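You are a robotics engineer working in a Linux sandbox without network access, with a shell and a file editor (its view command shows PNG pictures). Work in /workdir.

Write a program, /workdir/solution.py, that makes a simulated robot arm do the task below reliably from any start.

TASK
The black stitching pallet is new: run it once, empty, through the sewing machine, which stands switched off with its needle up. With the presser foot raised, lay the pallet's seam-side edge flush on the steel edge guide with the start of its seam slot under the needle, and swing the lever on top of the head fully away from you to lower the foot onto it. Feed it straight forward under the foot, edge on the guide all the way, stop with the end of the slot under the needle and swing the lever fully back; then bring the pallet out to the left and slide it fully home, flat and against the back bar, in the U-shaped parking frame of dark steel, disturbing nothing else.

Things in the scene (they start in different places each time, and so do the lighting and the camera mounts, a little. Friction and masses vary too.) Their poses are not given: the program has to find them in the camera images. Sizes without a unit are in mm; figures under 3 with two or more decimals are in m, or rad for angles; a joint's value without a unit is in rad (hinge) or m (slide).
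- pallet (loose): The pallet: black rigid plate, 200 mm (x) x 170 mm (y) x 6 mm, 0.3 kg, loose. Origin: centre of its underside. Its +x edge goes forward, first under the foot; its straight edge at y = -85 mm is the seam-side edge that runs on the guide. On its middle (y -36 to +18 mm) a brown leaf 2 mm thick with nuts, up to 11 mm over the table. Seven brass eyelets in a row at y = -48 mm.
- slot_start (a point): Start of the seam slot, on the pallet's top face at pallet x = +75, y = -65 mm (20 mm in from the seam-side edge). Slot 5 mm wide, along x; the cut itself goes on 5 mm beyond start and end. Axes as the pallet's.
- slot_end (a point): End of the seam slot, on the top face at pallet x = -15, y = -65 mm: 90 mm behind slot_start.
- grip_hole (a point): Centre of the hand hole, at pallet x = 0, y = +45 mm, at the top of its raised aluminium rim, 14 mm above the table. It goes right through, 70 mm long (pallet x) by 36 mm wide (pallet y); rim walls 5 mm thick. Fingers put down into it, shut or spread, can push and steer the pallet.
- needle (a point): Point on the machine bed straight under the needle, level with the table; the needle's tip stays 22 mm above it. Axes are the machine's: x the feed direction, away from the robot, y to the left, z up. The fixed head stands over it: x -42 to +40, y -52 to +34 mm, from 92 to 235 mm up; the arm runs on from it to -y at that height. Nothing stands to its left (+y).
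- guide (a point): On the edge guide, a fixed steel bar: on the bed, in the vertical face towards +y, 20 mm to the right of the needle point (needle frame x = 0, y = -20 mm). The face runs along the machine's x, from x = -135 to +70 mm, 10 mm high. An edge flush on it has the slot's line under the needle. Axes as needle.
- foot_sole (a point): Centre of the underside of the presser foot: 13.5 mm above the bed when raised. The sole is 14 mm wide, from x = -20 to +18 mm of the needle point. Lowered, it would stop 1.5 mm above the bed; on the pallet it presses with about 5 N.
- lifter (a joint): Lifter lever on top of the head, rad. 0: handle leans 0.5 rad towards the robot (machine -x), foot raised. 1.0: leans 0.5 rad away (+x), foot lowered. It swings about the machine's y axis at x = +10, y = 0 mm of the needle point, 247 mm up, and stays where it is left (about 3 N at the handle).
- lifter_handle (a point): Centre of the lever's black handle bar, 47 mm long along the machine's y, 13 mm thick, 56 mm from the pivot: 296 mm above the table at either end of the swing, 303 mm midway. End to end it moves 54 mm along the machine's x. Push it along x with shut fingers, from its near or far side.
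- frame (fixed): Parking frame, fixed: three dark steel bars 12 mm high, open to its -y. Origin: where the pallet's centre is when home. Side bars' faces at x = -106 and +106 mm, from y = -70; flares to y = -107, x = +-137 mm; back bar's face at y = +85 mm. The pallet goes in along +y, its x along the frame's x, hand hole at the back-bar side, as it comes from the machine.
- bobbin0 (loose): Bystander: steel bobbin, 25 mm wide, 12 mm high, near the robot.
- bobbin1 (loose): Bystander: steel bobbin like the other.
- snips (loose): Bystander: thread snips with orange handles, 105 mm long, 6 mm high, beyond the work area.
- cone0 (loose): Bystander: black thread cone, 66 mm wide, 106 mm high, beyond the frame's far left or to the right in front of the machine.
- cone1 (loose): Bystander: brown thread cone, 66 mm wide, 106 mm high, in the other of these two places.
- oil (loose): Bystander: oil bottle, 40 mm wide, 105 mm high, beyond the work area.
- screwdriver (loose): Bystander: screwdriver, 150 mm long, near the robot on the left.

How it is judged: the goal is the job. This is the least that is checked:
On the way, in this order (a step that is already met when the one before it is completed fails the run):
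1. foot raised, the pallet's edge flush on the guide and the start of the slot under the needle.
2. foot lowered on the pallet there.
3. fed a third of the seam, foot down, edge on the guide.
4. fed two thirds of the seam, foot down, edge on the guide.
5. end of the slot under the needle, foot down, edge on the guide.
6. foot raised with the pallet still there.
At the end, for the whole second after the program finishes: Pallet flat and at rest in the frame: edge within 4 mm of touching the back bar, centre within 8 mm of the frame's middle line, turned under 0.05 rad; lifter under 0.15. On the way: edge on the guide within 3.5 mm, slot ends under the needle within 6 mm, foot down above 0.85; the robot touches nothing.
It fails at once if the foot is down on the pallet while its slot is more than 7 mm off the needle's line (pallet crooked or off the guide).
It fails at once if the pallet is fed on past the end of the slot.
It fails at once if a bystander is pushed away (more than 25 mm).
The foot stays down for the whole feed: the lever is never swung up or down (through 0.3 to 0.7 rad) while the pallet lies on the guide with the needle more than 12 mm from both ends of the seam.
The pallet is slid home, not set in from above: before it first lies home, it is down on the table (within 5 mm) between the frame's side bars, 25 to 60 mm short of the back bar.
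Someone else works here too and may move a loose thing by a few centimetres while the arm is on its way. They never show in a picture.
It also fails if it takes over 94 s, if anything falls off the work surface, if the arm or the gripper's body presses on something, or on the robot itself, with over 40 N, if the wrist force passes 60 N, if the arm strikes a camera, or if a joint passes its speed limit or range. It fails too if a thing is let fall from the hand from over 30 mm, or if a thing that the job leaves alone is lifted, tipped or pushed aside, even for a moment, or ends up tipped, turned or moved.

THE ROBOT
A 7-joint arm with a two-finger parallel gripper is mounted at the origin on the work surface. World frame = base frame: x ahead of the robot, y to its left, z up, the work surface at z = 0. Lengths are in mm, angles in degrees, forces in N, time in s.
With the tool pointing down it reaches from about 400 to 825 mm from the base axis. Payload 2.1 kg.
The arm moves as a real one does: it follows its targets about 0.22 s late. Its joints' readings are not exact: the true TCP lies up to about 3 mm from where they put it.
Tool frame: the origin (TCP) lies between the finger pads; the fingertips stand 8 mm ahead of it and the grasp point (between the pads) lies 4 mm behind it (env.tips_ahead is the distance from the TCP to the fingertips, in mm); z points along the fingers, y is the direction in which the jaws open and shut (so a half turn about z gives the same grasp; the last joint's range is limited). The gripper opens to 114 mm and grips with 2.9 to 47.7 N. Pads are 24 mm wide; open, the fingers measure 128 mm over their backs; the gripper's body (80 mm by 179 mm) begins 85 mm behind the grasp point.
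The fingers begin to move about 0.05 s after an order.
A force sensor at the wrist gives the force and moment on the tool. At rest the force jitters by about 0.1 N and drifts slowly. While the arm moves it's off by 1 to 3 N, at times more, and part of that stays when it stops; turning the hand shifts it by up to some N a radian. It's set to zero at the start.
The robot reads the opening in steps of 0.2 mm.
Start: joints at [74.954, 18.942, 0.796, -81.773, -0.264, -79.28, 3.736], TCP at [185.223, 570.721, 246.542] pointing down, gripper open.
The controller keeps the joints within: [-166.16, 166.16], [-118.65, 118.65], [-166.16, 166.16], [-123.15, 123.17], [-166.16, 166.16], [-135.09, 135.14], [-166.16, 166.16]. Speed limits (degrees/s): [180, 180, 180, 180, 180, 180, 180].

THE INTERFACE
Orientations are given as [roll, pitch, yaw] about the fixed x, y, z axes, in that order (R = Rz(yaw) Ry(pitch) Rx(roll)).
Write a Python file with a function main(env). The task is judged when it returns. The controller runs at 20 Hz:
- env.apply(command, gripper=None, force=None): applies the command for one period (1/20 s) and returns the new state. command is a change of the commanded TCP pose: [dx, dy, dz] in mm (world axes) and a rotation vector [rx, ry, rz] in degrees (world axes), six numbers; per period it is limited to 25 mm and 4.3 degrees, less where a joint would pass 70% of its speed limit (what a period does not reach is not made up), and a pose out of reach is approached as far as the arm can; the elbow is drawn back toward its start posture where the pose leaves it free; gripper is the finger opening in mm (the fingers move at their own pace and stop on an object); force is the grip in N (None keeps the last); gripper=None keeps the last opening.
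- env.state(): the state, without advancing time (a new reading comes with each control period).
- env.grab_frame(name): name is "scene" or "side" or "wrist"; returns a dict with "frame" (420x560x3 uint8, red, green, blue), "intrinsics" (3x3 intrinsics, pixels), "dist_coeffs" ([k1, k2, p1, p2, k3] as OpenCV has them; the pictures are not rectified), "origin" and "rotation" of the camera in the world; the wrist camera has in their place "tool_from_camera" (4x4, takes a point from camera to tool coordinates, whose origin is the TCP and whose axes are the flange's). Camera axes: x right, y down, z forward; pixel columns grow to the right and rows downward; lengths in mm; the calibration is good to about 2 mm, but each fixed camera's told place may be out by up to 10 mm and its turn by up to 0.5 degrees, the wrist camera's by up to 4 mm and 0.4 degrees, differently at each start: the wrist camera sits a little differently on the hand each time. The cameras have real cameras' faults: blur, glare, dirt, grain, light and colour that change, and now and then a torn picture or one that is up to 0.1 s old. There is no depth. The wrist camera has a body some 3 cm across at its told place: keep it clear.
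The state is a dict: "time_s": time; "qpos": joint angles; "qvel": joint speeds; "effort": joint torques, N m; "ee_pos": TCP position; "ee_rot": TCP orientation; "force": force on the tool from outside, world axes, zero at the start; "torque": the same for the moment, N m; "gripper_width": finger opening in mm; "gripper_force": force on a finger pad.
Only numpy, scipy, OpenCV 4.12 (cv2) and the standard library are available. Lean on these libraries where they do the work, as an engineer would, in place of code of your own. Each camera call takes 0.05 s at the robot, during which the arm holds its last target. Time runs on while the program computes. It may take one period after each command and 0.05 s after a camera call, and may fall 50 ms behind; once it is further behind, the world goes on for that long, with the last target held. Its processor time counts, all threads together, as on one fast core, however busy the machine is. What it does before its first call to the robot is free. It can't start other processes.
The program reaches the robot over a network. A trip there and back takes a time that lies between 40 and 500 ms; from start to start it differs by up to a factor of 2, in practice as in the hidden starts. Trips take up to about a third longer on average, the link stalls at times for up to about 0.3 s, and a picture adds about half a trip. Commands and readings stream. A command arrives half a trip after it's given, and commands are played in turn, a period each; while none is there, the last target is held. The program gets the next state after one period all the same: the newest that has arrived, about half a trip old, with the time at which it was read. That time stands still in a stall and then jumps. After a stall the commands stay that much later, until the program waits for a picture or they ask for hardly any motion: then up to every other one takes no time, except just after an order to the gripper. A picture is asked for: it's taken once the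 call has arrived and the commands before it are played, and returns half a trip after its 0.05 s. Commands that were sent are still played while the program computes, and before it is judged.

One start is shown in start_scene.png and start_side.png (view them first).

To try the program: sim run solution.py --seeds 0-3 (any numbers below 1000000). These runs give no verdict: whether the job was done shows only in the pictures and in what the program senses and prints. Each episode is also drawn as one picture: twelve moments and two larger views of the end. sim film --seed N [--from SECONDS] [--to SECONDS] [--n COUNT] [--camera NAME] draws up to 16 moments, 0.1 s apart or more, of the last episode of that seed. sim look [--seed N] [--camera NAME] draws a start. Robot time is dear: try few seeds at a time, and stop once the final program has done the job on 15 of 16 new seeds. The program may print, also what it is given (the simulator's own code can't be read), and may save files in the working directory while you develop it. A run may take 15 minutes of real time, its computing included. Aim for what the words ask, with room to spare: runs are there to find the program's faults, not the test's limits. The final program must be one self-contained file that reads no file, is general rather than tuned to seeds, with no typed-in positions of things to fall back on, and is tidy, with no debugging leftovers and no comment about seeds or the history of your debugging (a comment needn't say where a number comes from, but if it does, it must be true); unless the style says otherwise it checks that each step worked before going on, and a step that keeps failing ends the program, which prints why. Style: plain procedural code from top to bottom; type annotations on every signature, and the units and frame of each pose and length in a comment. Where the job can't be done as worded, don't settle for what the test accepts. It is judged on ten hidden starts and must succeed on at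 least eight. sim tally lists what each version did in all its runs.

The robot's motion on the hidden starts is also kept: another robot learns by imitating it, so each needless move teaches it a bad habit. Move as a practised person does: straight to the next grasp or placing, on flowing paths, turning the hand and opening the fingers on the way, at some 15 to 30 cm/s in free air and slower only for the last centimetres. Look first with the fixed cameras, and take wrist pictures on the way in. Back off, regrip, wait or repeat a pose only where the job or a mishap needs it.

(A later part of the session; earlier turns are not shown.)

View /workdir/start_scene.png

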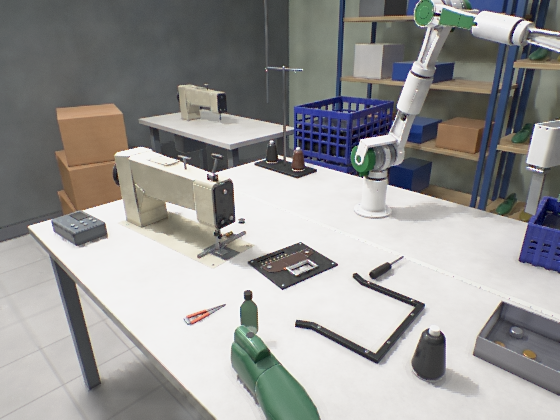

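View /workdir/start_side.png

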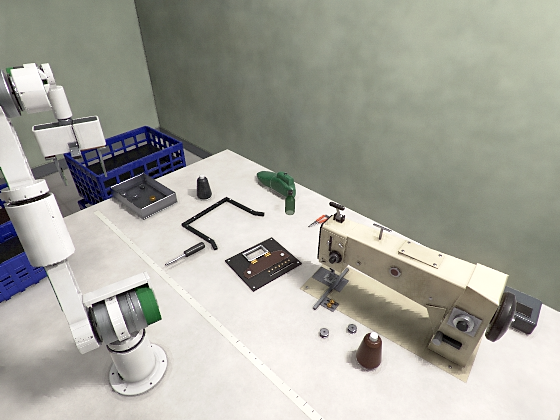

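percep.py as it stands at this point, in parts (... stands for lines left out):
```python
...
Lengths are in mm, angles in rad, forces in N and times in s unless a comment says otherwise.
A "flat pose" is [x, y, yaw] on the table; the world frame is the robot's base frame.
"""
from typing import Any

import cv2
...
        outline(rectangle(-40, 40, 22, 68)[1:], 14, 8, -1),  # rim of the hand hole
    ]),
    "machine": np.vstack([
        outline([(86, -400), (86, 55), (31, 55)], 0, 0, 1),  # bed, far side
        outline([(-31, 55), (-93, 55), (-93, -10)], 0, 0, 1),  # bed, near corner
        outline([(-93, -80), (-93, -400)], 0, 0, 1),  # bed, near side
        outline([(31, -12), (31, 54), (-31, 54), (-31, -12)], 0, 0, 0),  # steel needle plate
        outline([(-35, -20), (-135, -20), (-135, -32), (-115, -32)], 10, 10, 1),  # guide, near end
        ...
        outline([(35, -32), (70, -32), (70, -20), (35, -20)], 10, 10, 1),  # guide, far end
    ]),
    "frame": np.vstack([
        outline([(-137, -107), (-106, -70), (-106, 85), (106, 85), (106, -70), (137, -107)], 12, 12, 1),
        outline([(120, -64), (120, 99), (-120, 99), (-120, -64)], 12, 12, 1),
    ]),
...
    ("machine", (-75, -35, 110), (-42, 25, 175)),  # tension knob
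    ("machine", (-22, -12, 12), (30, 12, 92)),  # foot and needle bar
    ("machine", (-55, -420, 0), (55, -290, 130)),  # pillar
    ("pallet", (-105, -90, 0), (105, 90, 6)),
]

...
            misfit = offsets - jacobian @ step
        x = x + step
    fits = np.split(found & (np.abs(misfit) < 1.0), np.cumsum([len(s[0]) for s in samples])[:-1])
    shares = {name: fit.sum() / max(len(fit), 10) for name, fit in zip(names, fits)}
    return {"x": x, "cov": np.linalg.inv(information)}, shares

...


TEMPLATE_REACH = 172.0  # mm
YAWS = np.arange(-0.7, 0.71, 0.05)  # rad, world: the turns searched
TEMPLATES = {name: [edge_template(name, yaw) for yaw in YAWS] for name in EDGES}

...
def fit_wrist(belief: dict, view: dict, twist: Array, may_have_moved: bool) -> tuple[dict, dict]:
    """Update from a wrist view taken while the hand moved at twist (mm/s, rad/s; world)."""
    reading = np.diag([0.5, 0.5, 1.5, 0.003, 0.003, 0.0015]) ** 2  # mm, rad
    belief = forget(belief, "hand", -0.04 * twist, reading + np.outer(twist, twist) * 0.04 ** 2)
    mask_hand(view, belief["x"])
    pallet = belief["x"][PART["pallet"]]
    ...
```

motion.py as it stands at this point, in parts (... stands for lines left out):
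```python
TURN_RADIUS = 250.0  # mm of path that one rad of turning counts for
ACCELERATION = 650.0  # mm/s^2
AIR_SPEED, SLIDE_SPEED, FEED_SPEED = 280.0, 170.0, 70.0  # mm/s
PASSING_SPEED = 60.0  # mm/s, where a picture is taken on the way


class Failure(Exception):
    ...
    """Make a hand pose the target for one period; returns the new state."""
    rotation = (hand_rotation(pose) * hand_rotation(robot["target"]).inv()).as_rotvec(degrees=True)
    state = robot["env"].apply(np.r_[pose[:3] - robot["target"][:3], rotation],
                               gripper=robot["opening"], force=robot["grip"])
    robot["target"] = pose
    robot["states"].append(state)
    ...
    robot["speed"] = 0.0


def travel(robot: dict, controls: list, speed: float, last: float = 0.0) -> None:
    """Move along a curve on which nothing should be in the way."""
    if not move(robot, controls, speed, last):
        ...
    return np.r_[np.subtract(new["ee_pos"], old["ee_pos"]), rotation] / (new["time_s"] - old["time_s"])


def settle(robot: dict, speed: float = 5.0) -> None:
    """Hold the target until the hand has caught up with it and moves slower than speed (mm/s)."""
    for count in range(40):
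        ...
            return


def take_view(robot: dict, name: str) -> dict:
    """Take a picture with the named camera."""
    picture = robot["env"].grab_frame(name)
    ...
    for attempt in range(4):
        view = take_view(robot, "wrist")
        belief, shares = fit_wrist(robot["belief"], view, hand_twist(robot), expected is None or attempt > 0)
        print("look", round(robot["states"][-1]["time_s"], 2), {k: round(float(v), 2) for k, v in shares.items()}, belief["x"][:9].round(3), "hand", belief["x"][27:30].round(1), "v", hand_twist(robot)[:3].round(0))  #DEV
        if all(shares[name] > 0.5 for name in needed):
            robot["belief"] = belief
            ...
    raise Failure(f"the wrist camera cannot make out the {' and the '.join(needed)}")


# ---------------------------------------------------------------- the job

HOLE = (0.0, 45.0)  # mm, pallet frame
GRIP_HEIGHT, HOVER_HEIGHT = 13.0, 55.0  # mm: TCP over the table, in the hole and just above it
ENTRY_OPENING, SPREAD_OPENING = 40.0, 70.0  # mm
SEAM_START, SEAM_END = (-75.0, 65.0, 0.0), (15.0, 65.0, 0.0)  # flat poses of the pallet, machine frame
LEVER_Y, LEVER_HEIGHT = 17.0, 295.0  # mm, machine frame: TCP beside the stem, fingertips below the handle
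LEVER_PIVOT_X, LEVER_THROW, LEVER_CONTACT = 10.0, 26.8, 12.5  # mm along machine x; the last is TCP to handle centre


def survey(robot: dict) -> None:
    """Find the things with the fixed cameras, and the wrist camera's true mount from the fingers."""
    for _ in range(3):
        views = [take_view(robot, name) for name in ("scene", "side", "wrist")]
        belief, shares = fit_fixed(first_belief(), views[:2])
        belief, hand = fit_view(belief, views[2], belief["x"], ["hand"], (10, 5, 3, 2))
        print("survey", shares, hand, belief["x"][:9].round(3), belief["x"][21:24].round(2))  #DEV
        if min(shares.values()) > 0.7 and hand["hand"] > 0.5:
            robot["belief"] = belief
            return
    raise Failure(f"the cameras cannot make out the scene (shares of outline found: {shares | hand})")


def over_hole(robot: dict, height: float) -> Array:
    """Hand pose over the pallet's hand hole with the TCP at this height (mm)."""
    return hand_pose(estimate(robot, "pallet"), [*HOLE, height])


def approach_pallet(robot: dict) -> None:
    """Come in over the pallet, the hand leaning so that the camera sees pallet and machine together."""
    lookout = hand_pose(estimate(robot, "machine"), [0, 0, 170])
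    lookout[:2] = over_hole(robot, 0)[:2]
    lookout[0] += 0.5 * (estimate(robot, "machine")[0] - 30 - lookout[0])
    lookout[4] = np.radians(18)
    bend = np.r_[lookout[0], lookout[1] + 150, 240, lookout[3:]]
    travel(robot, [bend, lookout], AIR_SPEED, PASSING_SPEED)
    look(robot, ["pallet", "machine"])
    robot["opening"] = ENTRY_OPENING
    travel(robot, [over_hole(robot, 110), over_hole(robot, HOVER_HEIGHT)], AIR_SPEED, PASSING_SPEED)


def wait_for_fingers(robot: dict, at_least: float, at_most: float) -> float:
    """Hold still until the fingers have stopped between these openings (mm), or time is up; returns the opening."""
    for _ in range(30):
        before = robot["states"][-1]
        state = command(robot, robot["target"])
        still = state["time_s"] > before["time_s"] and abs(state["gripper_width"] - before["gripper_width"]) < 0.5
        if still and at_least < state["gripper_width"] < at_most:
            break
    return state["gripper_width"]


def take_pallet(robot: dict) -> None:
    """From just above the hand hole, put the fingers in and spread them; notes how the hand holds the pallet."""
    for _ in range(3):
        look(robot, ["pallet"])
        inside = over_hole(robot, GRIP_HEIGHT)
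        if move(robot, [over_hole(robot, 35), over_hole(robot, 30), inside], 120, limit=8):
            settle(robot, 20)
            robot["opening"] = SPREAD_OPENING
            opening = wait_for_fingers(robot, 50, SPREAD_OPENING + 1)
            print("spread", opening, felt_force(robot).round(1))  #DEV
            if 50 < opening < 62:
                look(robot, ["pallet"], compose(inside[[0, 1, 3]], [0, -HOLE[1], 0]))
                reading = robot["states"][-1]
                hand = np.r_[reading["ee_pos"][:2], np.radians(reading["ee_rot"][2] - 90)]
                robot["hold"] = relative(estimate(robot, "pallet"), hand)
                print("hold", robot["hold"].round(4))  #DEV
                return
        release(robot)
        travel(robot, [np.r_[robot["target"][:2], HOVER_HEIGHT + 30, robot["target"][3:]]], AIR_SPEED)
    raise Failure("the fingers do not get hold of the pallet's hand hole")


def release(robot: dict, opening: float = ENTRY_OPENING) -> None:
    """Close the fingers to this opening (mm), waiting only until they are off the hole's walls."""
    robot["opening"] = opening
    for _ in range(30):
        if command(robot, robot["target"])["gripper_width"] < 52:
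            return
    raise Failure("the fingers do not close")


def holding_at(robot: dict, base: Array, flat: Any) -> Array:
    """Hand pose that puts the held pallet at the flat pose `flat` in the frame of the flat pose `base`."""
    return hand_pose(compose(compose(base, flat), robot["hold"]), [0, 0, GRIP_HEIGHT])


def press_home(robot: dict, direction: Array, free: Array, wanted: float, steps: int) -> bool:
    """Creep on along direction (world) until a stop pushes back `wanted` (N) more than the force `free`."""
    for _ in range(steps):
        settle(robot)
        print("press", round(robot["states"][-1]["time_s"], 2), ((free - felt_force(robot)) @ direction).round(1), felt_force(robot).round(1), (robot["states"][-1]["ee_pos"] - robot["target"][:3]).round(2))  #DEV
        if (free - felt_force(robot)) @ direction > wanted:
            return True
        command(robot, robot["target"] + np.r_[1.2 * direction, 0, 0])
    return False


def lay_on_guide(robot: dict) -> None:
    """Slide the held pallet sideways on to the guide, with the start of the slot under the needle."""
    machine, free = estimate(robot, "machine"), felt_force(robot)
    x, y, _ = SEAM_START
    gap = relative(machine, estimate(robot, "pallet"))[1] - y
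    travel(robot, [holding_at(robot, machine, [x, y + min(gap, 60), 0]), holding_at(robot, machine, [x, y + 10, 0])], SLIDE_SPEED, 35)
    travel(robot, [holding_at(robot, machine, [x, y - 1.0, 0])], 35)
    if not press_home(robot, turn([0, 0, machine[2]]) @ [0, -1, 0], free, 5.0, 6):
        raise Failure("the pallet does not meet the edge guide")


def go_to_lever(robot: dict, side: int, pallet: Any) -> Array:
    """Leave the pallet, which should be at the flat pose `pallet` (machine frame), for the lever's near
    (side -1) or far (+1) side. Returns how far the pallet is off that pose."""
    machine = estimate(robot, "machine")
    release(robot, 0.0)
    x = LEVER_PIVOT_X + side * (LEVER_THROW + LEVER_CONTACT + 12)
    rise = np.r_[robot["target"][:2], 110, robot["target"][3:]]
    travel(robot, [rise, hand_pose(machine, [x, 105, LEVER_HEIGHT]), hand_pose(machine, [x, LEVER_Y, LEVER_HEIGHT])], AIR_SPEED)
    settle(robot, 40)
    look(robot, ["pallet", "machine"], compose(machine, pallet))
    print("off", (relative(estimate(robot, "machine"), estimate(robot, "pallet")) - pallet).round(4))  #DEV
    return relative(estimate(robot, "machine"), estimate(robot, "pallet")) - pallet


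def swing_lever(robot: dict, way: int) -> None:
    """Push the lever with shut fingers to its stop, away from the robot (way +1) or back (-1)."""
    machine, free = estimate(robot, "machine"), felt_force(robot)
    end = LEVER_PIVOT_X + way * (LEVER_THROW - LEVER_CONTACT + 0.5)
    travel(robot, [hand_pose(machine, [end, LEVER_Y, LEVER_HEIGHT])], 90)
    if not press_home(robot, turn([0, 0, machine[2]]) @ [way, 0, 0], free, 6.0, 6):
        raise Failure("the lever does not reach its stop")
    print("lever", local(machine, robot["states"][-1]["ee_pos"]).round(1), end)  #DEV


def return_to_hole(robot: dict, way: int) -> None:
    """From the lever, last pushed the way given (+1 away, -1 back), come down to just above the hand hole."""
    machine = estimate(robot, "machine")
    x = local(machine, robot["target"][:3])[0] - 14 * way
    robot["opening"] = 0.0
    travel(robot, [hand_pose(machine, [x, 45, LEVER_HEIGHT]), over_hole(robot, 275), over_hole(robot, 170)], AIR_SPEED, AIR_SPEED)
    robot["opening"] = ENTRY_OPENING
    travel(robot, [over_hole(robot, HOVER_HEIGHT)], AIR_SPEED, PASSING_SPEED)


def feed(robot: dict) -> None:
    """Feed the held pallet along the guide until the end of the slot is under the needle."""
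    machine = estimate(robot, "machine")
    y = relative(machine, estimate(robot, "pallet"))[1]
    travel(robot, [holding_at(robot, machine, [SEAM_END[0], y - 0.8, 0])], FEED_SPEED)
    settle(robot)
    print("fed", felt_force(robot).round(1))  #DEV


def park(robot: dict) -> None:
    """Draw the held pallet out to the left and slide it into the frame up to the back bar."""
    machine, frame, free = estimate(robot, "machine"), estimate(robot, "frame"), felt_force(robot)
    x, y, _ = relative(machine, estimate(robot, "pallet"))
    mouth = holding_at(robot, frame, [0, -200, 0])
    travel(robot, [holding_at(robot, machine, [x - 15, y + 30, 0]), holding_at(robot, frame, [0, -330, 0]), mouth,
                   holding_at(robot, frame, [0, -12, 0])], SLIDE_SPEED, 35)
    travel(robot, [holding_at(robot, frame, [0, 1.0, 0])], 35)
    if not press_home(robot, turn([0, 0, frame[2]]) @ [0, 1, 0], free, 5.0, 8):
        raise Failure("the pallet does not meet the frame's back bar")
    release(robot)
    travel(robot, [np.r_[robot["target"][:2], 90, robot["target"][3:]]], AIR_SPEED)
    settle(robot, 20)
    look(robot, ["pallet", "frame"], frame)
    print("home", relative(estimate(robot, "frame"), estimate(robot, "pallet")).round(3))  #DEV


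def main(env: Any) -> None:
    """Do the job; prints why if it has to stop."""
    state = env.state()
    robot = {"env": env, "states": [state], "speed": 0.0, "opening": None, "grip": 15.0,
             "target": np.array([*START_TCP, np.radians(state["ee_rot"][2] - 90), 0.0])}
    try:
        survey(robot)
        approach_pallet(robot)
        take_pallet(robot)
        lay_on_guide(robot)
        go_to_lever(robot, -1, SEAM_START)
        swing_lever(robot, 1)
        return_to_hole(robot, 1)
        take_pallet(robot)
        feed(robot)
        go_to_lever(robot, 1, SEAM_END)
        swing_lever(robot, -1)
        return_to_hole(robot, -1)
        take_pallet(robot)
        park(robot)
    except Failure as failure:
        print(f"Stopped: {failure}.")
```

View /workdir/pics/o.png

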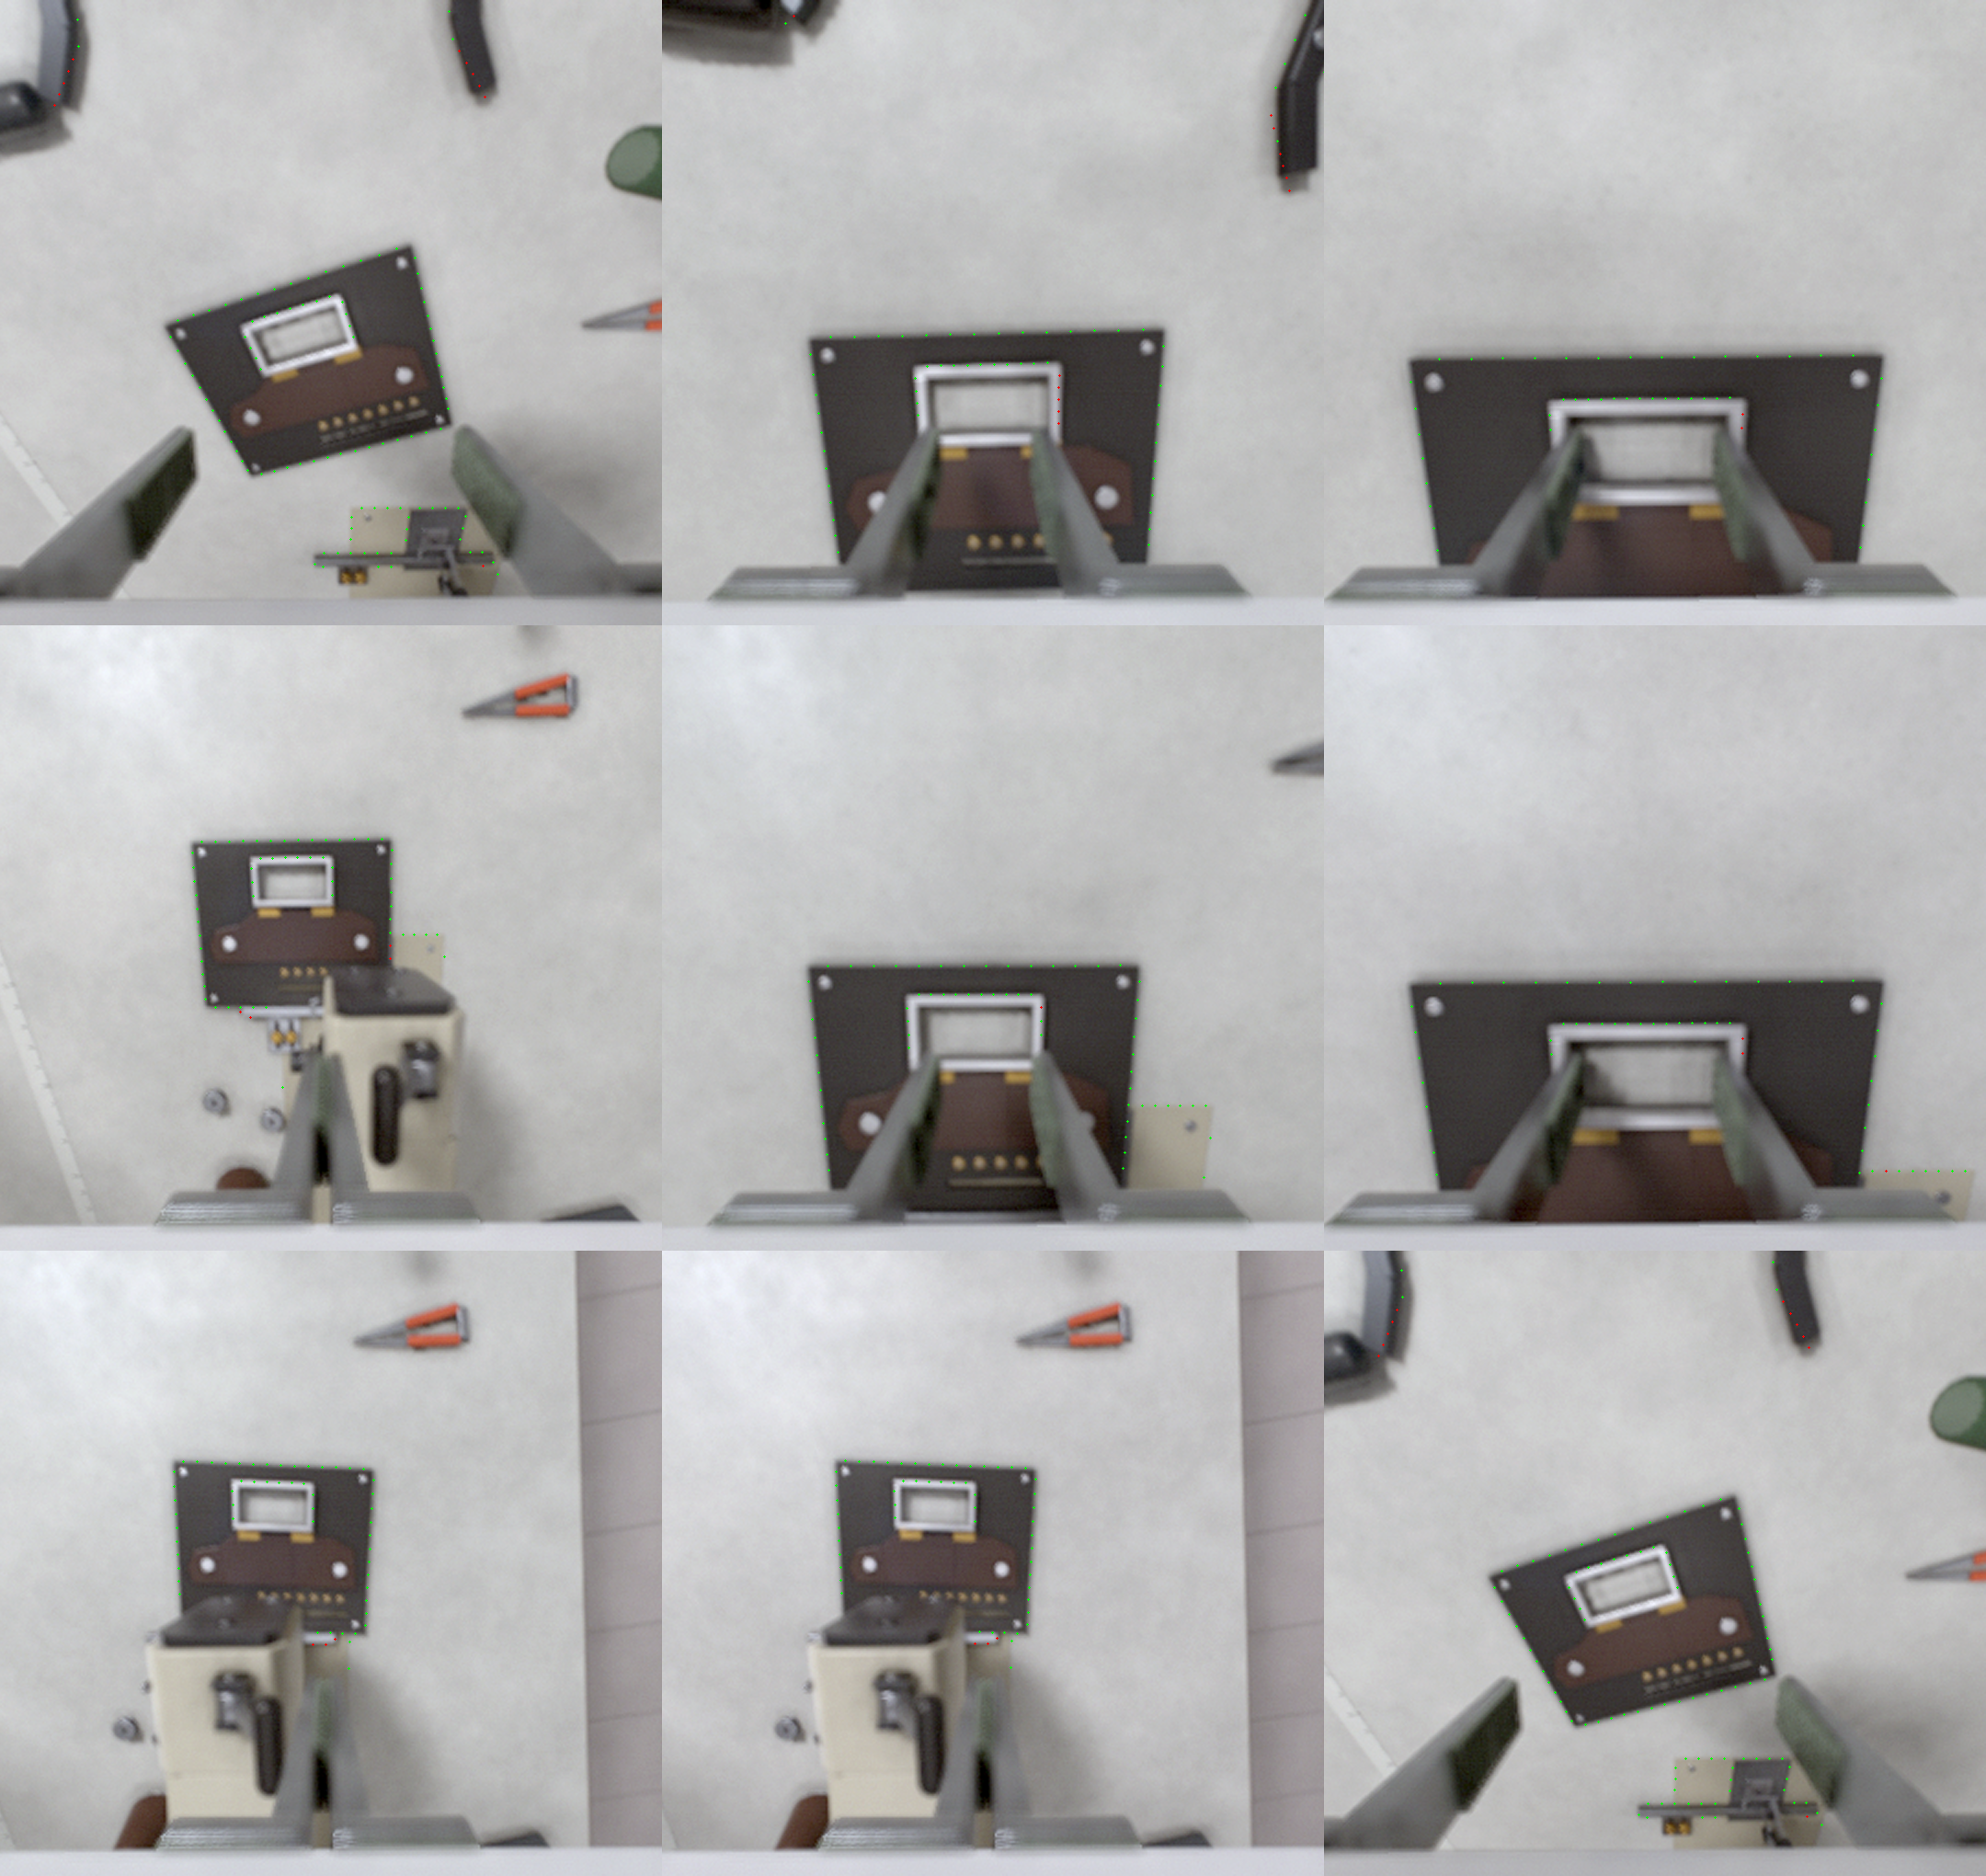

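```bash
cd /workdir; python3 - <<'E'
s=open('percep.py').read()
s=s.replace("(-137, -107)","(-126, -107)").replace("(137, -107)","(126, -107)")
s=s.replace('(-105, -90, 0), (105, 90, 6)','(-108, -90, 0), (108, 90, 6)')
s=s.replace("YAWS = np.arange(-0.7, 0.71, 0.05)","YAWS = np.arange(-0.63, 0.64, 0.07)")
s=s.replace('-0.04 * twist,','-0.09 * twist,')
s=s.replace("(86, -400), (86, 55), (31, 55)","(85.5, -400), (85.5, 55), (31, 55)").replace("[(-31, 55), (-93, 55), (-93, -10)]","[(-31, 55), (-93.5, 55), (-93.5, -10)]").replace("[(-93, -80), (-93, -400)]","[(-93.5, -80), (-93.5, -400)]")
s=s.replace("name: fit.sum() / max(len(fit), 10)","name: int(fit.sum()) / max(len(fit), 10)")
open('percep.py','w').write(s)
s=open('motion.py').read()
a=s.index('def halt(');b=s.index('def travel(')
s=s[:a]+'''def read_hand(robot: dict) -> Array:
    """Hand pose by the latest reading, taken as upright."""
    state = robot["states"][-1]
    return np.array([*state["ee_pos"], np.radians(state["ee_rot"][2] - 90), 0.0])


def halt(robot: dict) -> None:
    """Bring the target back to where the hand is, which takes the load off whatever it presses on."""
    goal = np.r_[read_hand(robot)[:4], robot["target"][4]]
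    count = int(np.linalg.norm(goal[:3] - robot["target"][:3]) // 5) + 1
    for pose in np.linspace(robot["target"], goal, count + 1)[1:]:
        command(robot, pose)
    robot["speed"] = 0.0


'''+s[b:]
a=s.index('def settle(');b=s.index('def take_view(')
s=s[:a]+'''def settle(robot: dict, speed: float = 8.0) -> None:
    """Hold the target until the hand moves slower than speed (mm/s), by readings that are up to date."""
    fresh = 0
    for _ in range(40):
        gap = -robot["states"][-1]["time_s"] + command(robot, robot["target"])["time_s"]
        fresh = fresh + 1 if 0 < gap < 3 * PERIOD else min(fresh, 1)
        if fresh >= 5 and np.linalg.norm(hand_twist(robot)[:3]) < speed:
            return


'''+s[b:]
a=s.index('# ---------------------------------------------------------------- the job')
s=s[:a]+'''# ---------------------------------------------------------------- the job

HOLE = (0.0, 45.0)  # mm, pallet frame
GRIP_HEIGHT, HOVER_HEIGHT = 13.0, 50.0  # mm: TCP over the table, in the hole and just above it
EASE = 0.6  # mm the hand rises once spread, so that the fingers do not wedge the pallet on to the table
ENTRY_OPENING, SPREAD_OPENING = 40.0, 70.0  # mm; the hole's walls stop the fingers at 56
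GRIP = 25.0  # N
OVERTRAVEL = 6.0  # mm aimed beyond a stop; the arm yields about 1 mm per N
SEAM_START, SEAM_END = (-75.0, 65.0, 0.0), (15.0, 65.0, 0.0)  # flat poses of the pallet, machine frame
LEVER_Y, LEVER_HEIGHT = 17.0, 295.0  # mm, machine frame: TCP beside the stem, fingertips below the handle
LEVER_PIVOT_X, LEVER_THROW = 10.0, 26.8  # mm, machine frame: the handle's x is pivot +- throw
LEVER_CONTACT = 12.7  # mm from the TCP to the handle's centre when the shut fingers touch it


def survey(robot: dict) -> None:
    """Find the things with the fixed cameras, and the wrist camera's true mount from the fingers."""
    for _ in range(3):
        views = [take_view(robot, name) for name in ("scene", "side", "wrist")]
        belief, shares = fit_fixed(first_belief(), views[:2])
        belief, hand = fit_view(belief, views[2], belief["x"], ["hand"], (10, 5, 3, 2))
        print("survey", np.round(list((shares | hand).values()), 2), belief["x"][:9].round(3), belief["x"][21:24].round(2))  #DEV
        if min(shares.values()) > 0.7 and hand["hand"] > 0.5:
            robot["belief"] = belief
            return
    raise Failure(f"the cameras cannot make out the scene (shares of outline found: {shares | hand})")


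def over_hole(robot: dict, height: float) -> Array:
    """Hand pose over the pallet's hand hole with the TCP at this height (mm)."""
    return hand_pose(estimate(robot, "pallet"), [*HOLE, height])


def straight_up(robot: dict, height: float) -> Array:
    """Hand pose over the present target with the TCP at this height (mm)."""
    return np.r_[robot["target"][:2], height, robot["target"][3:]]


def approach_pallet(robot: dict) -> None:
    """Come in over the pallet, the hand leaning so that the camera sees pallet and machine together."""
    machine = estimate(robot, "machine")
    x, y, _ = local(machine, over_hole(robot, 0)[:3])
    lean = np.array([0, 0, 0, 0, np.radians(18)])
    x = (x - 30) / 2  # mm, machine frame: half way to the bed's middle, so that the bed shows between the fingers
    travel(robot, [hand_pose(machine, [x, y + 150, 240]) + lean, hand_pose(machine, [x, y, 170]) + lean],
           AIR_SPEED, PASSING_SPEED)
    look(robot, ["pallet", "machine"])
    robot["opening"] = ENTRY_OPENING
    travel(robot, [over_hole(robot, 110), over_hole(robot, HOVER_HEIGHT)], AIR_SPEED, PASSING_SPEED)


def spread_fingers(robot: dict) -> bool:
    """Spread the fingers; returns whether the hand hole's walls stopped them."""
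    robot["opening"] = SPREAD_OPENING
    for _ in range(30):
        state = command(robot, robot["target"])
        if state["gripper_force"] > GRIP / 2 or state["gripper_width"] > SPREAD_OPENING - 2:
            break
    print("spread", round(state["time_s"], 2), state["gripper_width"], felt_force(robot).round(1), state["ee_pos"].round(2))  #DEV
    return 52 < state["gripper_width"] < 60


def release(robot: dict, opening: float) -> None:
    """Take the load off the pallet and close the fingers to this opening (mm), until they are off the walls."""
    halt(robot)
    command(robot, robot["target"])
    robot["opening"] = opening
    for _ in range(30):
        if command(robot, robot["target"])["gripper_width"] < 54:
            return
    raise Failure("the fingers do not close")


def held_pallet(robot: dict) -> Array:
    """Flat pose (world) of the pallet in the hand, by the latest reading."""
    return compose(read_hand(robot)[[0, 1, 3]], relative(robot["hold"], np.zeros(3)))


def look_at_hold(robot: dict) -> None:
    """Measure how the hand holds the pallet: robot["hold"] is its flat pose in the pallet's frame."""
    look(robot, ["pallet"], held_pallet(robot))
    robot["hold"] = relative(estimate(robot, "pallet"), read_hand(robot)[[0, 1, 3]])
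    print("hold", robot["hold"].round(4), "in machine", relative(estimate(robot, "machine"), estimate(robot, "pallet")).round(3))  #DEV


def holding_at(robot: dict, base: Array, flat: Any) -> Array:
    """Hand pose that puts the held pallet at the flat pose `flat` in the frame of the flat pose `base`."""
    return hand_pose(compose(compose(base, flat), robot["hold"]), [0, 0, robot["hold_height"]])


def take_pallet(robot: dict) -> None:
    """From just above the hand hole, put the fingers in and spread them."""
    for _ in range(3):
        look(robot, ["pallet"])
        if np.linalg.norm(over_hole(robot, 0)[:2] - robot["target"][:2]) > 8:  # the pallet has been moved
            travel(robot, [over_hole(robot, HOVER_HEIGHT - 5)], AIR_SPEED)
            settle(robot, 40)
            look(robot, ["pallet"])
        if move(robot, [over_hole(robot, 38), over_hole(robot, 30), over_hole(robot, GRIP_HEIGHT)], 120, limit=8):
            settle(robot, 35)
            if read_hand(robot)[2] < GRIP_HEIGHT + 4 and spread_fingers(robot):
                robot["hold"], robot["hold_height"] = np.array([*HOLE, 0.0]), read_hand(robot)[2] + EASE
                command(robot, straight_up(robot, robot["hold_height"]))
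                look_at_hold(robot)
                return
        release(robot, ENTRY_OPENING)
        travel(robot, [straight_up(robot, HOVER_HEIGHT + 20)], AIR_SPEED)
        settle(robot, 40)
    raise Failure("the fingers do not get hold of the pallet's hand hole")


def push_to_stop(robot: dict, contact: Array, direction: Array, speed: float, what: str) -> float:
    """Push along direction (world) until a stop expected at the hand pose `contact` holds the hand back.

    Returns how far (mm) beyond `contact` the hand has got.
    """
    for beyond in OVERTRAVEL + np.array([0.0, 5.0, 10.0]):
        travel(robot, [contact + np.r_[beyond * direction, 0, 0]], speed)
        settle(robot)
        reached = (read_hand(robot) - contact)[:3] @ direction
        print("push", what, round(robot["states"][-1]["time_s"], 2), reached.round(2), felt_force(robot).round(1), robot["states"][-1]["torque"].round(2))  #DEV
        if beyond - reached > 2.5 and (robot["free_force"] - felt_force(robot)) @ direction > 1.5:
            return reached
    raise Failure(f"no stop is felt where {what} should be")


def slide_along_guide(robot: dict, goal: float) -> None:
    """Make up what friction has kept the held pallet short of x = goal (mm, machine frame)."""
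    machine = estimate(robot, "machine")
    for _ in range(5):
        x, _, yaw = relative(machine, held_pallet(robot))
        print("along", round(robot["states"][-1]["time_s"], 2), relative(machine, held_pallet(robot)).round(3), felt_force(robot).round(1))  #DEV
        if abs(goal - x) < 1.2:
            return
        travel(robot, [robot["target"] + np.r_[turn([0, 0, machine[2]]) @ [goal - x, 0, 0], 0, 0]], FEED_SPEED)
        settle(robot)
    raise Failure("the pallet does not slide along the guide")


def lies_at(robot: dict, seam_pose: Any) -> bool:
    """Whether the pallet was last seen at this flat pose (machine frame), flush on the guide."""
    x, y, yaw = relative(estimate(robot, "machine"), estimate(robot, "pallet")) - seam_pose
    print("OFF", np.round([x, y, yaw], 3))  #DEV
    return abs(x) < 4.0 and abs(y) < 3.5 and abs(yaw) < 0.025


def lay_on_guide(robot: dict) -> None:
    """Slide the held pallet sideways on to the guide, with the start of the slot under the needle."""
    machine = estimate(robot, "machine")
    x, y, _ = SEAM_START
    gap = max(relative(machine, held_pallet(robot))[1] - y, 15.0)
    travel(robot, [holding_at(robot, machine, [x, y + min(gap, 50), 0]), holding_at(robot, machine, [x, y + 15, 0]),
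                   holding_at(robot, machine, [x, y + 8, 0])], SLIDE_SPEED, CONTACT_SPEED)
    push_to_stop(robot, holding_at(robot, machine, SEAM_START), turn([0, 0, machine[2]]) @ [0, -1, 0],
                 CONTACT_SPEED, "the edge guide")
    look_at_hold(robot)
    slide_along_guide(robot, x)


def feed(robot: dict) -> None:
    """Feed the held pallet forward, pressed lightly on the guide, until the end of the slot is under the needle."""
    machine = estimate(robot, "machine")
    x, y, _ = relative(machine, held_pallet(robot))
    goal = SEAM_END[0]
    path = timed_path(np.array([robot["target"], holding_at(robot, machine, [x, y - OVERTRAVEL, 0]),
                                holding_at(robot, machine, [x + (goal - x) / 6, y - OVERTRAVEL, 0]),
                                holding_at(robot, machine, [goal, y - OVERTRAVEL, 0])]), FEED_SPEED, 0.0, 0.0)
    forward = turn([0, 0, machine[2]]) @ [1, 0, 0]
    lead = steer = 0.0  # mm ahead and rad to the left: what the foot's drag bends the arm back by
    for pose in path:
        drag = (robot["free_force"] - felt_force(robot)) @ forward
        if drag > 30:
            halt(robot)
            raise Failure("the pallet jams under the foot")
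        lead += 0.2 * (np.clip(0.7 * (drag - 3), 0, 8) - lead)
        steer = np.clip(steer - 0.15 * relative(machine, held_pallet(robot))[2], -0.04, 0.04)
        command(robot, pose + np.r_[lead * forward, steer, 0])
        if len(robot["states"]) % 4 == 0: print("  feed", relative(machine, held_pallet(robot)).round(3), felt_force(robot).round(1), robot["states"][-1]["torque"].round(2), round(lead, 1), round(steer, 3))  #DEV
    settle(robot)
    look_at_hold(robot)
    slide_along_guide(robot, goal)


def go_to_lever(robot: dict, way: int) -> None:
    """Leave the pallet and bring the shut fingers up behind the lever, to push it away (way +1) or back (-1).

    Looks down at the pallet from there.
    """
    machine, pallet = estimate(robot, "machine"), held_pallet(robot)
    release(robot, 0.0)
    x = LEVER_PIVOT_X - way * (LEVER_THROW + LEVER_CONTACT + 12)
    travel(robot, [straight_up(robot, 110), hand_pose(machine, [x, 105, LEVER_HEIGHT]),
                   hand_pose(machine, [x, LEVER_Y, LEVER_HEIGHT])], AIR_SPEED)
    settle(robot, 40)
    look(robot, ["pallet"], pallet)


def swing_lever(robot: dict, way: int) -> None:
    """Push the lever to its stop, away from the robot (way +1) or back (-1)."""
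    machine = estimate(robot, "machine")
    robot["free_force"] = felt_force(robot)
    end = hand_pose(machine, [LEVER_PIVOT_X + way * (LEVER_THROW - LEVER_CONTACT), LEVER_Y, LEVER_HEIGHT])
    if push_to_stop(robot, end, turn([0, 0, machine[2]]) @ [way, 0, 0], LEVER_SPEED, "the lever's end") < -5:
        raise Failure("the lever sticks short of its stop")


def return_to_hole(robot: dict, way: int) -> None:
    """Back away from the lever (way +1: from its near side, -1: far) and come down to just above the hand hole."""
    machine = estimate(robot, "machine")
    x = local(machine, read_hand(robot)[:3])[0] - 12 * way
    travel(robot, [hand_pose(machine, [x, LEVER_Y + 15, LEVER_HEIGHT]), over_hole(robot, 290), over_hole(robot, 170)],
           AIR_SPEED, AIR_SPEED)
    robot["opening"] = ENTRY_OPENING
    travel(robot, [over_hole(robot, HOVER_HEIGHT)], AIR_SPEED, PASSING_SPEED)


def work_seam(robot: dict, slide: Callable[[dict], None], seam_pose: Any, way: int) -> None:
    """Take the pallet, slide it to seam_pose (machine frame), swing the lever and come back over the hand hole."""
    for _ in range(3):
        take_pallet(robot)
        slide(robot)
        go_to_lever(robot, way)
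        in_place = lies_at(robot, seam_pose)
        if in_place:
            swing_lever(robot, way)
        return_to_hole(robot, way)
        if in_place:
            return
    raise Failure("the pallet does not stay flush on the guide with the slot's end under the needle")


def bring_out(robot: dict) -> None:
    """Draw the held pallet out to the left and back from the things beyond, and on into the frame's mouth."""
    machine, frame = estimate(robot, "machine"), estimate(robot, "frame")
    x, y, _ = relative(machine, held_pallet(robot))
    travel(robot, [holding_at(robot, machine, [x - 50, y + 40, 0]), holding_at(robot, frame, [0, -250, 0]),
                   holding_at(robot, frame, [0, -130, 0]), holding_at(robot, frame, [0, -10, 0])],
           SLIDE_SPEED, CONTACT_SPEED)


def park(robot: dict) -> None:
    """Take the pallet from the machine, slide it home in the frame, and lift the hand clear."""
    take_pallet(robot)
    bring_out(robot)
    for _ in range(3):
        frame = estimate(robot, "frame")
        push_to_stop(robot, holding_at(robot, frame, [0, 0, 0]), turn([0, 0, frame[2]]) @ [0, 1, 0],
                     CONTACT_SPEED, "the frame's back bar")
        pallet = held_pallet(robot)
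        release(robot, ENTRY_OPENING)
        travel(robot, [straight_up(robot, 80)], AIR_SPEED)
        settle(robot, 40)
        look(robot, ["pallet", "frame"], pallet)
        x, y, yaw = relative(estimate(robot, "frame"), estimate(robot, "pallet"))
        print("HOME", np.round([x, y, yaw], 3))  #DEV
        if abs(x) < 7 and y > -3 and abs(yaw) < 0.04:
            return
        take_pallet(robot)
    raise Failure("the pallet does not go home in the frame")


def main(env: Any) -> None:
    """Do the job; prints why if it has to stop."""
    state = env.state()
    robot = {"env": env, "states": [state], "speed": 0.0, "opening": None,
             "target": np.array([*START_TCP, np.radians(state["ee_rot"][2] - 90), 0.0])}
    try:
        survey(robot)
        approach_pallet(robot)
        work_seam(robot, lay_on_guide, SEAM_START, 1)
        work_seam(robot, feed, SEAM_END, -1)
        park(robot)
    except Failure as failure:
        print(f"Stopped: {failure}.")
    else:
        print("The pallet has been run through the machine and is parked.")
'''
s=s.replace('force=robot["grip"]','force=GRIP')
s=s.replace("PASSING_SPEED = 60.0  # mm/s, where a picture is taken on the way","PASSING_SPEED = 60.0  # mm/s, where a picture is taken on the way\nLEVER_SPEED, CONTACT_SPEED = 100.0, 45.0  # mm/s")
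s=s.replace('''            settle(robot, 35)
''','''            settle(robot, 35)
            robot["free_force"] = felt_force(robot)
''')
s=s.replace('''{k: round(float(v), 2) for k, v in shares.items()}''','np.round(list(shares.values()), 2)')
open('motion.py','w').write(s)
E
sed -i 's/^from typing import Any/from typing import Any, Callable/' percep.py
cat percep.py motion.py wrap.py > devrun.py; sim run devrun.py --seeds 0,2
```

```text
seed 0: ran (32.05 s, 0.78 s of it while the program computed)
  peaks (forces smoothed over 0.04 s; joint_speed as a share of its limit): {'wrist_N': 23.76, 'joint_speed': 0.27}
  printed:
    survey [0.96 0.97 1.   0.8 ] [ 515.688   45.883    0.144  602.905 -188.26    -0.162  538.74   351.421   -0.152] [-0.72 -1.07  0.84]
    look 3.97 [1. 1. 1.] [ 520.85    46.343    0.148  608.396 -188.956   -0.16   543.064  350.784   -0.151] hand [-0.1 10.6  5.7] v [   0. -118.  -63.]
    look 5.08 [0.93 0.   0.77] [ 522.885   44.465    0.149  608.991 -188.764   -0.161  543.78   351.091   -0.151] hand [ 1.2 -0.5 10.1] v [ -18.    6. -117.]
    spread 6.13 56.278999999999996 [-0.8  0.3  0.2] [516.15  89.06  13.26]
    look 6.3 [0.96 0.   1.  ] [ 522.484   44.308    0.151  609.093 -188.741   -0.161  544.041  351.172   -0.152] hand [-0.1  0.   1.5] v [ 0.  0. -0.]
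    hold [ 0.4768 45.2034 -0.004 ] in machine [-122.828  216.162    0.312]
    push the edge guide 8.25 1.38 [-0.6  2.  -1.9] [ 0.57 -0.09  0.18]
    look 8.37 [0.96 0.7  0.  ] [ 545.826 -114.254   -0.155  609.171 -188.249   -0.16   544.034  351.37    -0.152] hand [0.2 0.1 1.1] v [-2. -2.  1.]
    hold [ 0.3077 45.2158 -0.0029] in machine [-74.345  62.933   0.005]
    along 8.37 [-74.345  62.933   0.005] [-0.5  2.9 -1.8]
    look 10.83 [0.9 0.5 0. ] [ 544.968 -114.13    -0.15   608.965 -188.323   -0.161  544.071  351.462   -0.153] hand [-0.1  0.4 -0.1] v [ 2. -3. -0.]
    OFF [-0.052 -2.011  0.011]
    push the lever's end 11.98 -0.47 [-8.3  1.5 -1.7] [ 0.41  2.02 -0.02]
    look 13.85 [0.91 0.7  0.  ] [ 545.026 -114.23    -0.152  608.855 -188.434   -0.161  544.062  351.415   -0.153] hand [ 1.2  0.4 10.6] v [ -14.   -4. -127.]
    spread 14.9 56.278999999999996 [-0.4 -0.  -0.1] [552.74 -69.78  13.29]
    look 15.07 [0.96 0.7  0.  ] [ 545.51  -114.37    -0.153  608.844 -188.387   -0.16   544.028  351.412   -0.152] hand [-0.  -0.1  1.5] v [-0.  0. -0.]
    hold [ 0.3555 45.1729 -0.0016] in machine [-74.343  62.95    0.008]
      feed [-74.336  62.95    0.008] [0.3 0.1 0.7] [ 0.03  0.1  -0.07] 0.0 -0.002
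      feed [-74.329  62.898   0.007] [-0.2  1.1  1.9] [ 0.37 -0.27 -0.  ] 0.0 -0.007
      feed [-73.096  63.47   -0.   ] [-9.7  7.1 11.1] [ 1.73  1.18 -0.02] 0.8 -0.011
      feed [-62.645  65.082  -0.014] [-13.4  10.2  16.1] [ 1.9   1.88 -0.28] 4.4 -0.007
      feed [-46.263  65.197  -0.014] [-12.5   9.9  14.5] [ 1.8   1.86 -0.32] 6.4 0.002
      feed [-30.031  64.673  -0.007] [-11.9   8.6  14.1] [ 1.68  1.87 -0.34] 6.8 0.009
      feed [-15.3    64.055  -0.002] [-11.7   7.8  13.4] [ 1.58  1.89 -0.41] 6.7 0.012
      feed [-1.52  63.697 -0.   ] [-11.7   8.   13. ] [ 1.53  1.88 -0.49] 6.7 0.013
    look 17.08 [0.96 0.   0.  ] [ 629.094 -126.573   -0.169  608.813 -188.406   -0.16   543.99   351.381   -0.152] hand [-0.2  0.   1.6] v [ 3. -1. -0.]
    hold [ 0.7578 44.4381  0.0074] in machine [10.148 64.278 -0.009]
    along 17.08 [10.148 64.278 -0.009] [-11.2   7.3  12.4]
    along 17.58 [14.687 64.186 -0.008] [-11.3   7.2  11.8]
    look 20.15 [1.  0.2 0. ] [ 633.568 -127.553   -0.172  608.66  -188.367   -0.161  544.012  351.446   -0.153] hand [ 0.1  0.8 -0.5] v [ 0. -8.  1.]
    OFF [-0.146 -0.983 -0.011]
    push the lever's end 21.3 -1.7 [ 9.  -1.4 -3.6] [-0.46 -2.34  0.07]
    look 23.07 [0.93 0.   0.  ] [ 633.963 -127.266   -0.168  608.682 -188.344   -0.161  544.028  351.478   -0.153] hand [ 0.1  0.5 10.6] v [  -1.   -6. -126.]
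    spread 24.12 56.278999999999996 [-0.1  0.4 -0.2] [641.83 -83.15  13.33]
    look 24.28 [0.96 0.   0.  ] [ 633.959 -127.433   -0.167  608.664 -188.367   -0.161  543.989  351.446   -0.153] hand [0.  0.  1.6] v [-0. -0. -0.]
    hold [ 0.4053 44.9666 -0.0019] in machine [15.219 64.196 -0.006]
    push the frame's back bar 28.23 -1.07 [-0.9 -0.7 -2.2] [-0.21  0.08  0.16]
    push the frame's back bar 28.68 -0.92 [-4.5 -4.8  0. ] [-0.94  0.65  0.35]
    look 30.73 [0.73 0.   0.72] [ 547.488  350.517   -0.151  608.685 -188.647   -0.159  543.27   350.457   -0.147] hand [0.1 0.1 1.4] v [-1. -0.  4.]
    HOME [ 4.163  0.677 -0.004]
    The pallet has been run through the machine and is parked.
    /workdir/data/r_12217_7284.pkl
seed 2: ran (32.63 s, 0.78 s of it while the program computed)
  peaks (forces smoothed over 0.04 s; joint_speed as a share of its limit): {'wrist_N': 17.75, 'joint_speed': 0.23}; upsets: ['pallet was moved 19 mm at 3.9 s']
  printed:
    survey [0.97 1.   1.   0.85] [ 484.873   25.731   -0.024  611.402 -177.203   -0.09   562.763  353.256    0.146] [ 0.02 -0.35 -0.74]
    look 4.08 [0.97 0.85 0.6 ] [ 501.91    13.919   -0.026  612.725 -181.737   -0.09   562.842  349.503    0.146] hand [-0.8 14.2  6.3] v [   7. -123.  -58.]
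    look 5.18 [0.98 0.   0.6 ] [ 503.269    9.324   -0.024  613.529 -184.625   -0.091  563.826  346.872    0.147] hand [ 1.6  0.2 10.5] v [ -22.   -1. -118.]
    spread 6.23 56.278999999999996 [0.1 0.2 0.1] [504.47  54.38  13.26]
    look 6.45 [0.96 0.   0.  ] [ 503.178    8.932   -0.023  613.532 -184.698   -0.091  563.818  346.808    0.147] hand [ 0.  -0.   1.4] v [-0.  0. -0.]
    hold [ 0.2515 45.4725 -0.0026] in machine [-127.429  182.846    0.068]
    push the edge guide 8.1 1.86 [-0.2  0.7 -1. ] [ 0.19 -0.05 -0.  ]
    push the edge guide 8.55 2.2 [-1.6  7.6  2.3] [ 1.58 -0.21  0.  ]
    look 8.72 [0.98 0.7  0.  ] [ 544.386 -114.897   -0.086  613.507 -185.232   -0.091  563.775  346.374    0.147] hand [-0.   0.   1.2] v [ 0. -0.  0.]
    hold [ 0.4723 44.9997 -0.0028] in machine [-75.216  63.777   0.005]
    along 8.72 [-75.216  63.777   0.005] [-2.1  8.   2.3]
    look 11.38 [0.85 0.5  0.  ] [ 544.727 -114.527   -0.085  613.159 -185.38    -0.091  563.624  346.218    0.147] hand [-0.1  0.3  0.5] v [ 2. -2.  0.]
    OFF [ 0.427 -0.64   0.005]
    push the lever's end 12.53 -1.23 [-7.4  0.6 -1.7] [ 0.35  2.05 -0.01]
    look 14.45 [0.89 0.7  0.  ] [ 543.976 -114.731   -0.087  612.735 -185.742   -0.091  563.462  345.861    0.147] hand [ 1.4  0.7 12.5] v [ -13.   -4. -128.]
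    spread 15.5 56.278999999999996 [0.2 0.2 0.7] [549.06 -69.91  13.29]
    look 15.71 [1.  0.7 0. ] [ 544.908 -115.021   -0.088  612.768 -185.633   -0.09   563.443  345.919    0.147] hand [-0.  -0.1  1.5] v [-0. -0. -0.]
    hold [ 0.184  45.3159 -0.0027] in machine [-73.955  64.201   0.003]
      feed [-73.953  64.201   0.003] [0.7 0.3 1. ] [ 0.05  0.08 -0.08] 0.0 -0.0
      feed [-74.075  64.078   0.004] [1.5 0.4 0.3] [ 0.02 -0.39 -0.06] 0.0 -0.002
      feed [-73.553  63.832   0.008] [-5.   4.7  7. ] [ 1.14  0.47 -0.01] 0.0 -0.005
      feed [-64.882  64.795  -0.005] [-10.1   7.8  12.3] [ 1.48  1.13 -0.13] 2.3 -0.006
      feed [-49.753  65.     -0.007] [-9.6  6.9 11.3] [ 1.42  1.11 -0.15] 3.8 -0.002
      feed [-33.887  64.823  -0.005] [-9.5  6.6 10.6] [ 1.33  1.12 -0.19] 4.3 0.002
      feed [-18.888  64.53   -0.004] [-8.9  6.2 10.6] [ 1.26  1.12 -0.24] 4.5 0.005
      feed [-4.52  64.252 -0.002] [-8.9  6.4  9.9] [ 1.21  1.11 -0.31] 4.2 0.006
    look 17.77 [1. 0. 0.] [ 628.492 -122.028   -0.098  612.784 -185.651   -0.09   563.438  345.902    0.147] hand [-0.2  0.   1.7] v [ 2. -0.  0.]
    hold [ 0.5438 44.5629  0.0033] in machine [ 9.905 64.78  -0.007]
    along 17.77 [ 9.905 64.78  -0.007] [-8.4  5.9  9.3]
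    along 18.32 [14.595 64.743 -0.008] [-8.4  6.   9.5]
    look 21.02 [0.87 0.3  0.  ] [ 633.508 -121.823   -0.101  612.362 -185.57    -0.091  563.412  346.055    0.147] hand [0.1 0.7 1.1] v [ 1. -6.  0.]
    OFF [ 0.253  0.408 -0.01 ]
    push the lever's end 22.23 -1.43 [ 8.8 -0.3 -3.2] [-0.2  -2.33  0.06]
    look 24.04 [0.93 0.   0.  ] [ 633.484 -122.167   -0.099  612.399 -185.541   -0.091  563.407  346.083    0.147] hand [-0.2  0.1 12.4] v [   2.   -1. -128.]
    spread 25.19 56.278999999999996 [ 0.2 -0.1  0.1] [638.21 -77.41  13.23]
    look 25.43 [0.96 0.   0.  ] [ 633.513 -122.574   -0.097  612.403 -185.565   -0.091  563.403  346.06     0.147] hand [ 0.  -0.   1.6] v [-0.  0. -0.]
    hold [ 0.2988 45.3913 -0.0041] in machine [15.288 64.651 -0.006]
    push the frame's back bar 29.18 1.22 [ 0.3 -1.  -2.2] [ 0.   -0.02 -0.  ]
    push the frame's back bar 29.63 1.43 [-0.6 -4.9 -2.1] [-1.19  0.09  0.09]
    look 31.25 [0.95 0.   0.74] [ 565.028  348.297    0.146  612.362 -185.526   -0.093  564.803  347.375    0.144] hand [-0.  -0.1  1. ] v [-4.  1. 10.]
    HOME [0.355 0.88  0.002]
    The pallet has been run through the machine and is parked.
    /workdir/data/r_12397_7378.pkl
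seed 0 drawn, picture: /workdir/pics/film_15_0.png
seed 2 drawn, picture: /workdir/pics/film_15_2.png
2 run
```

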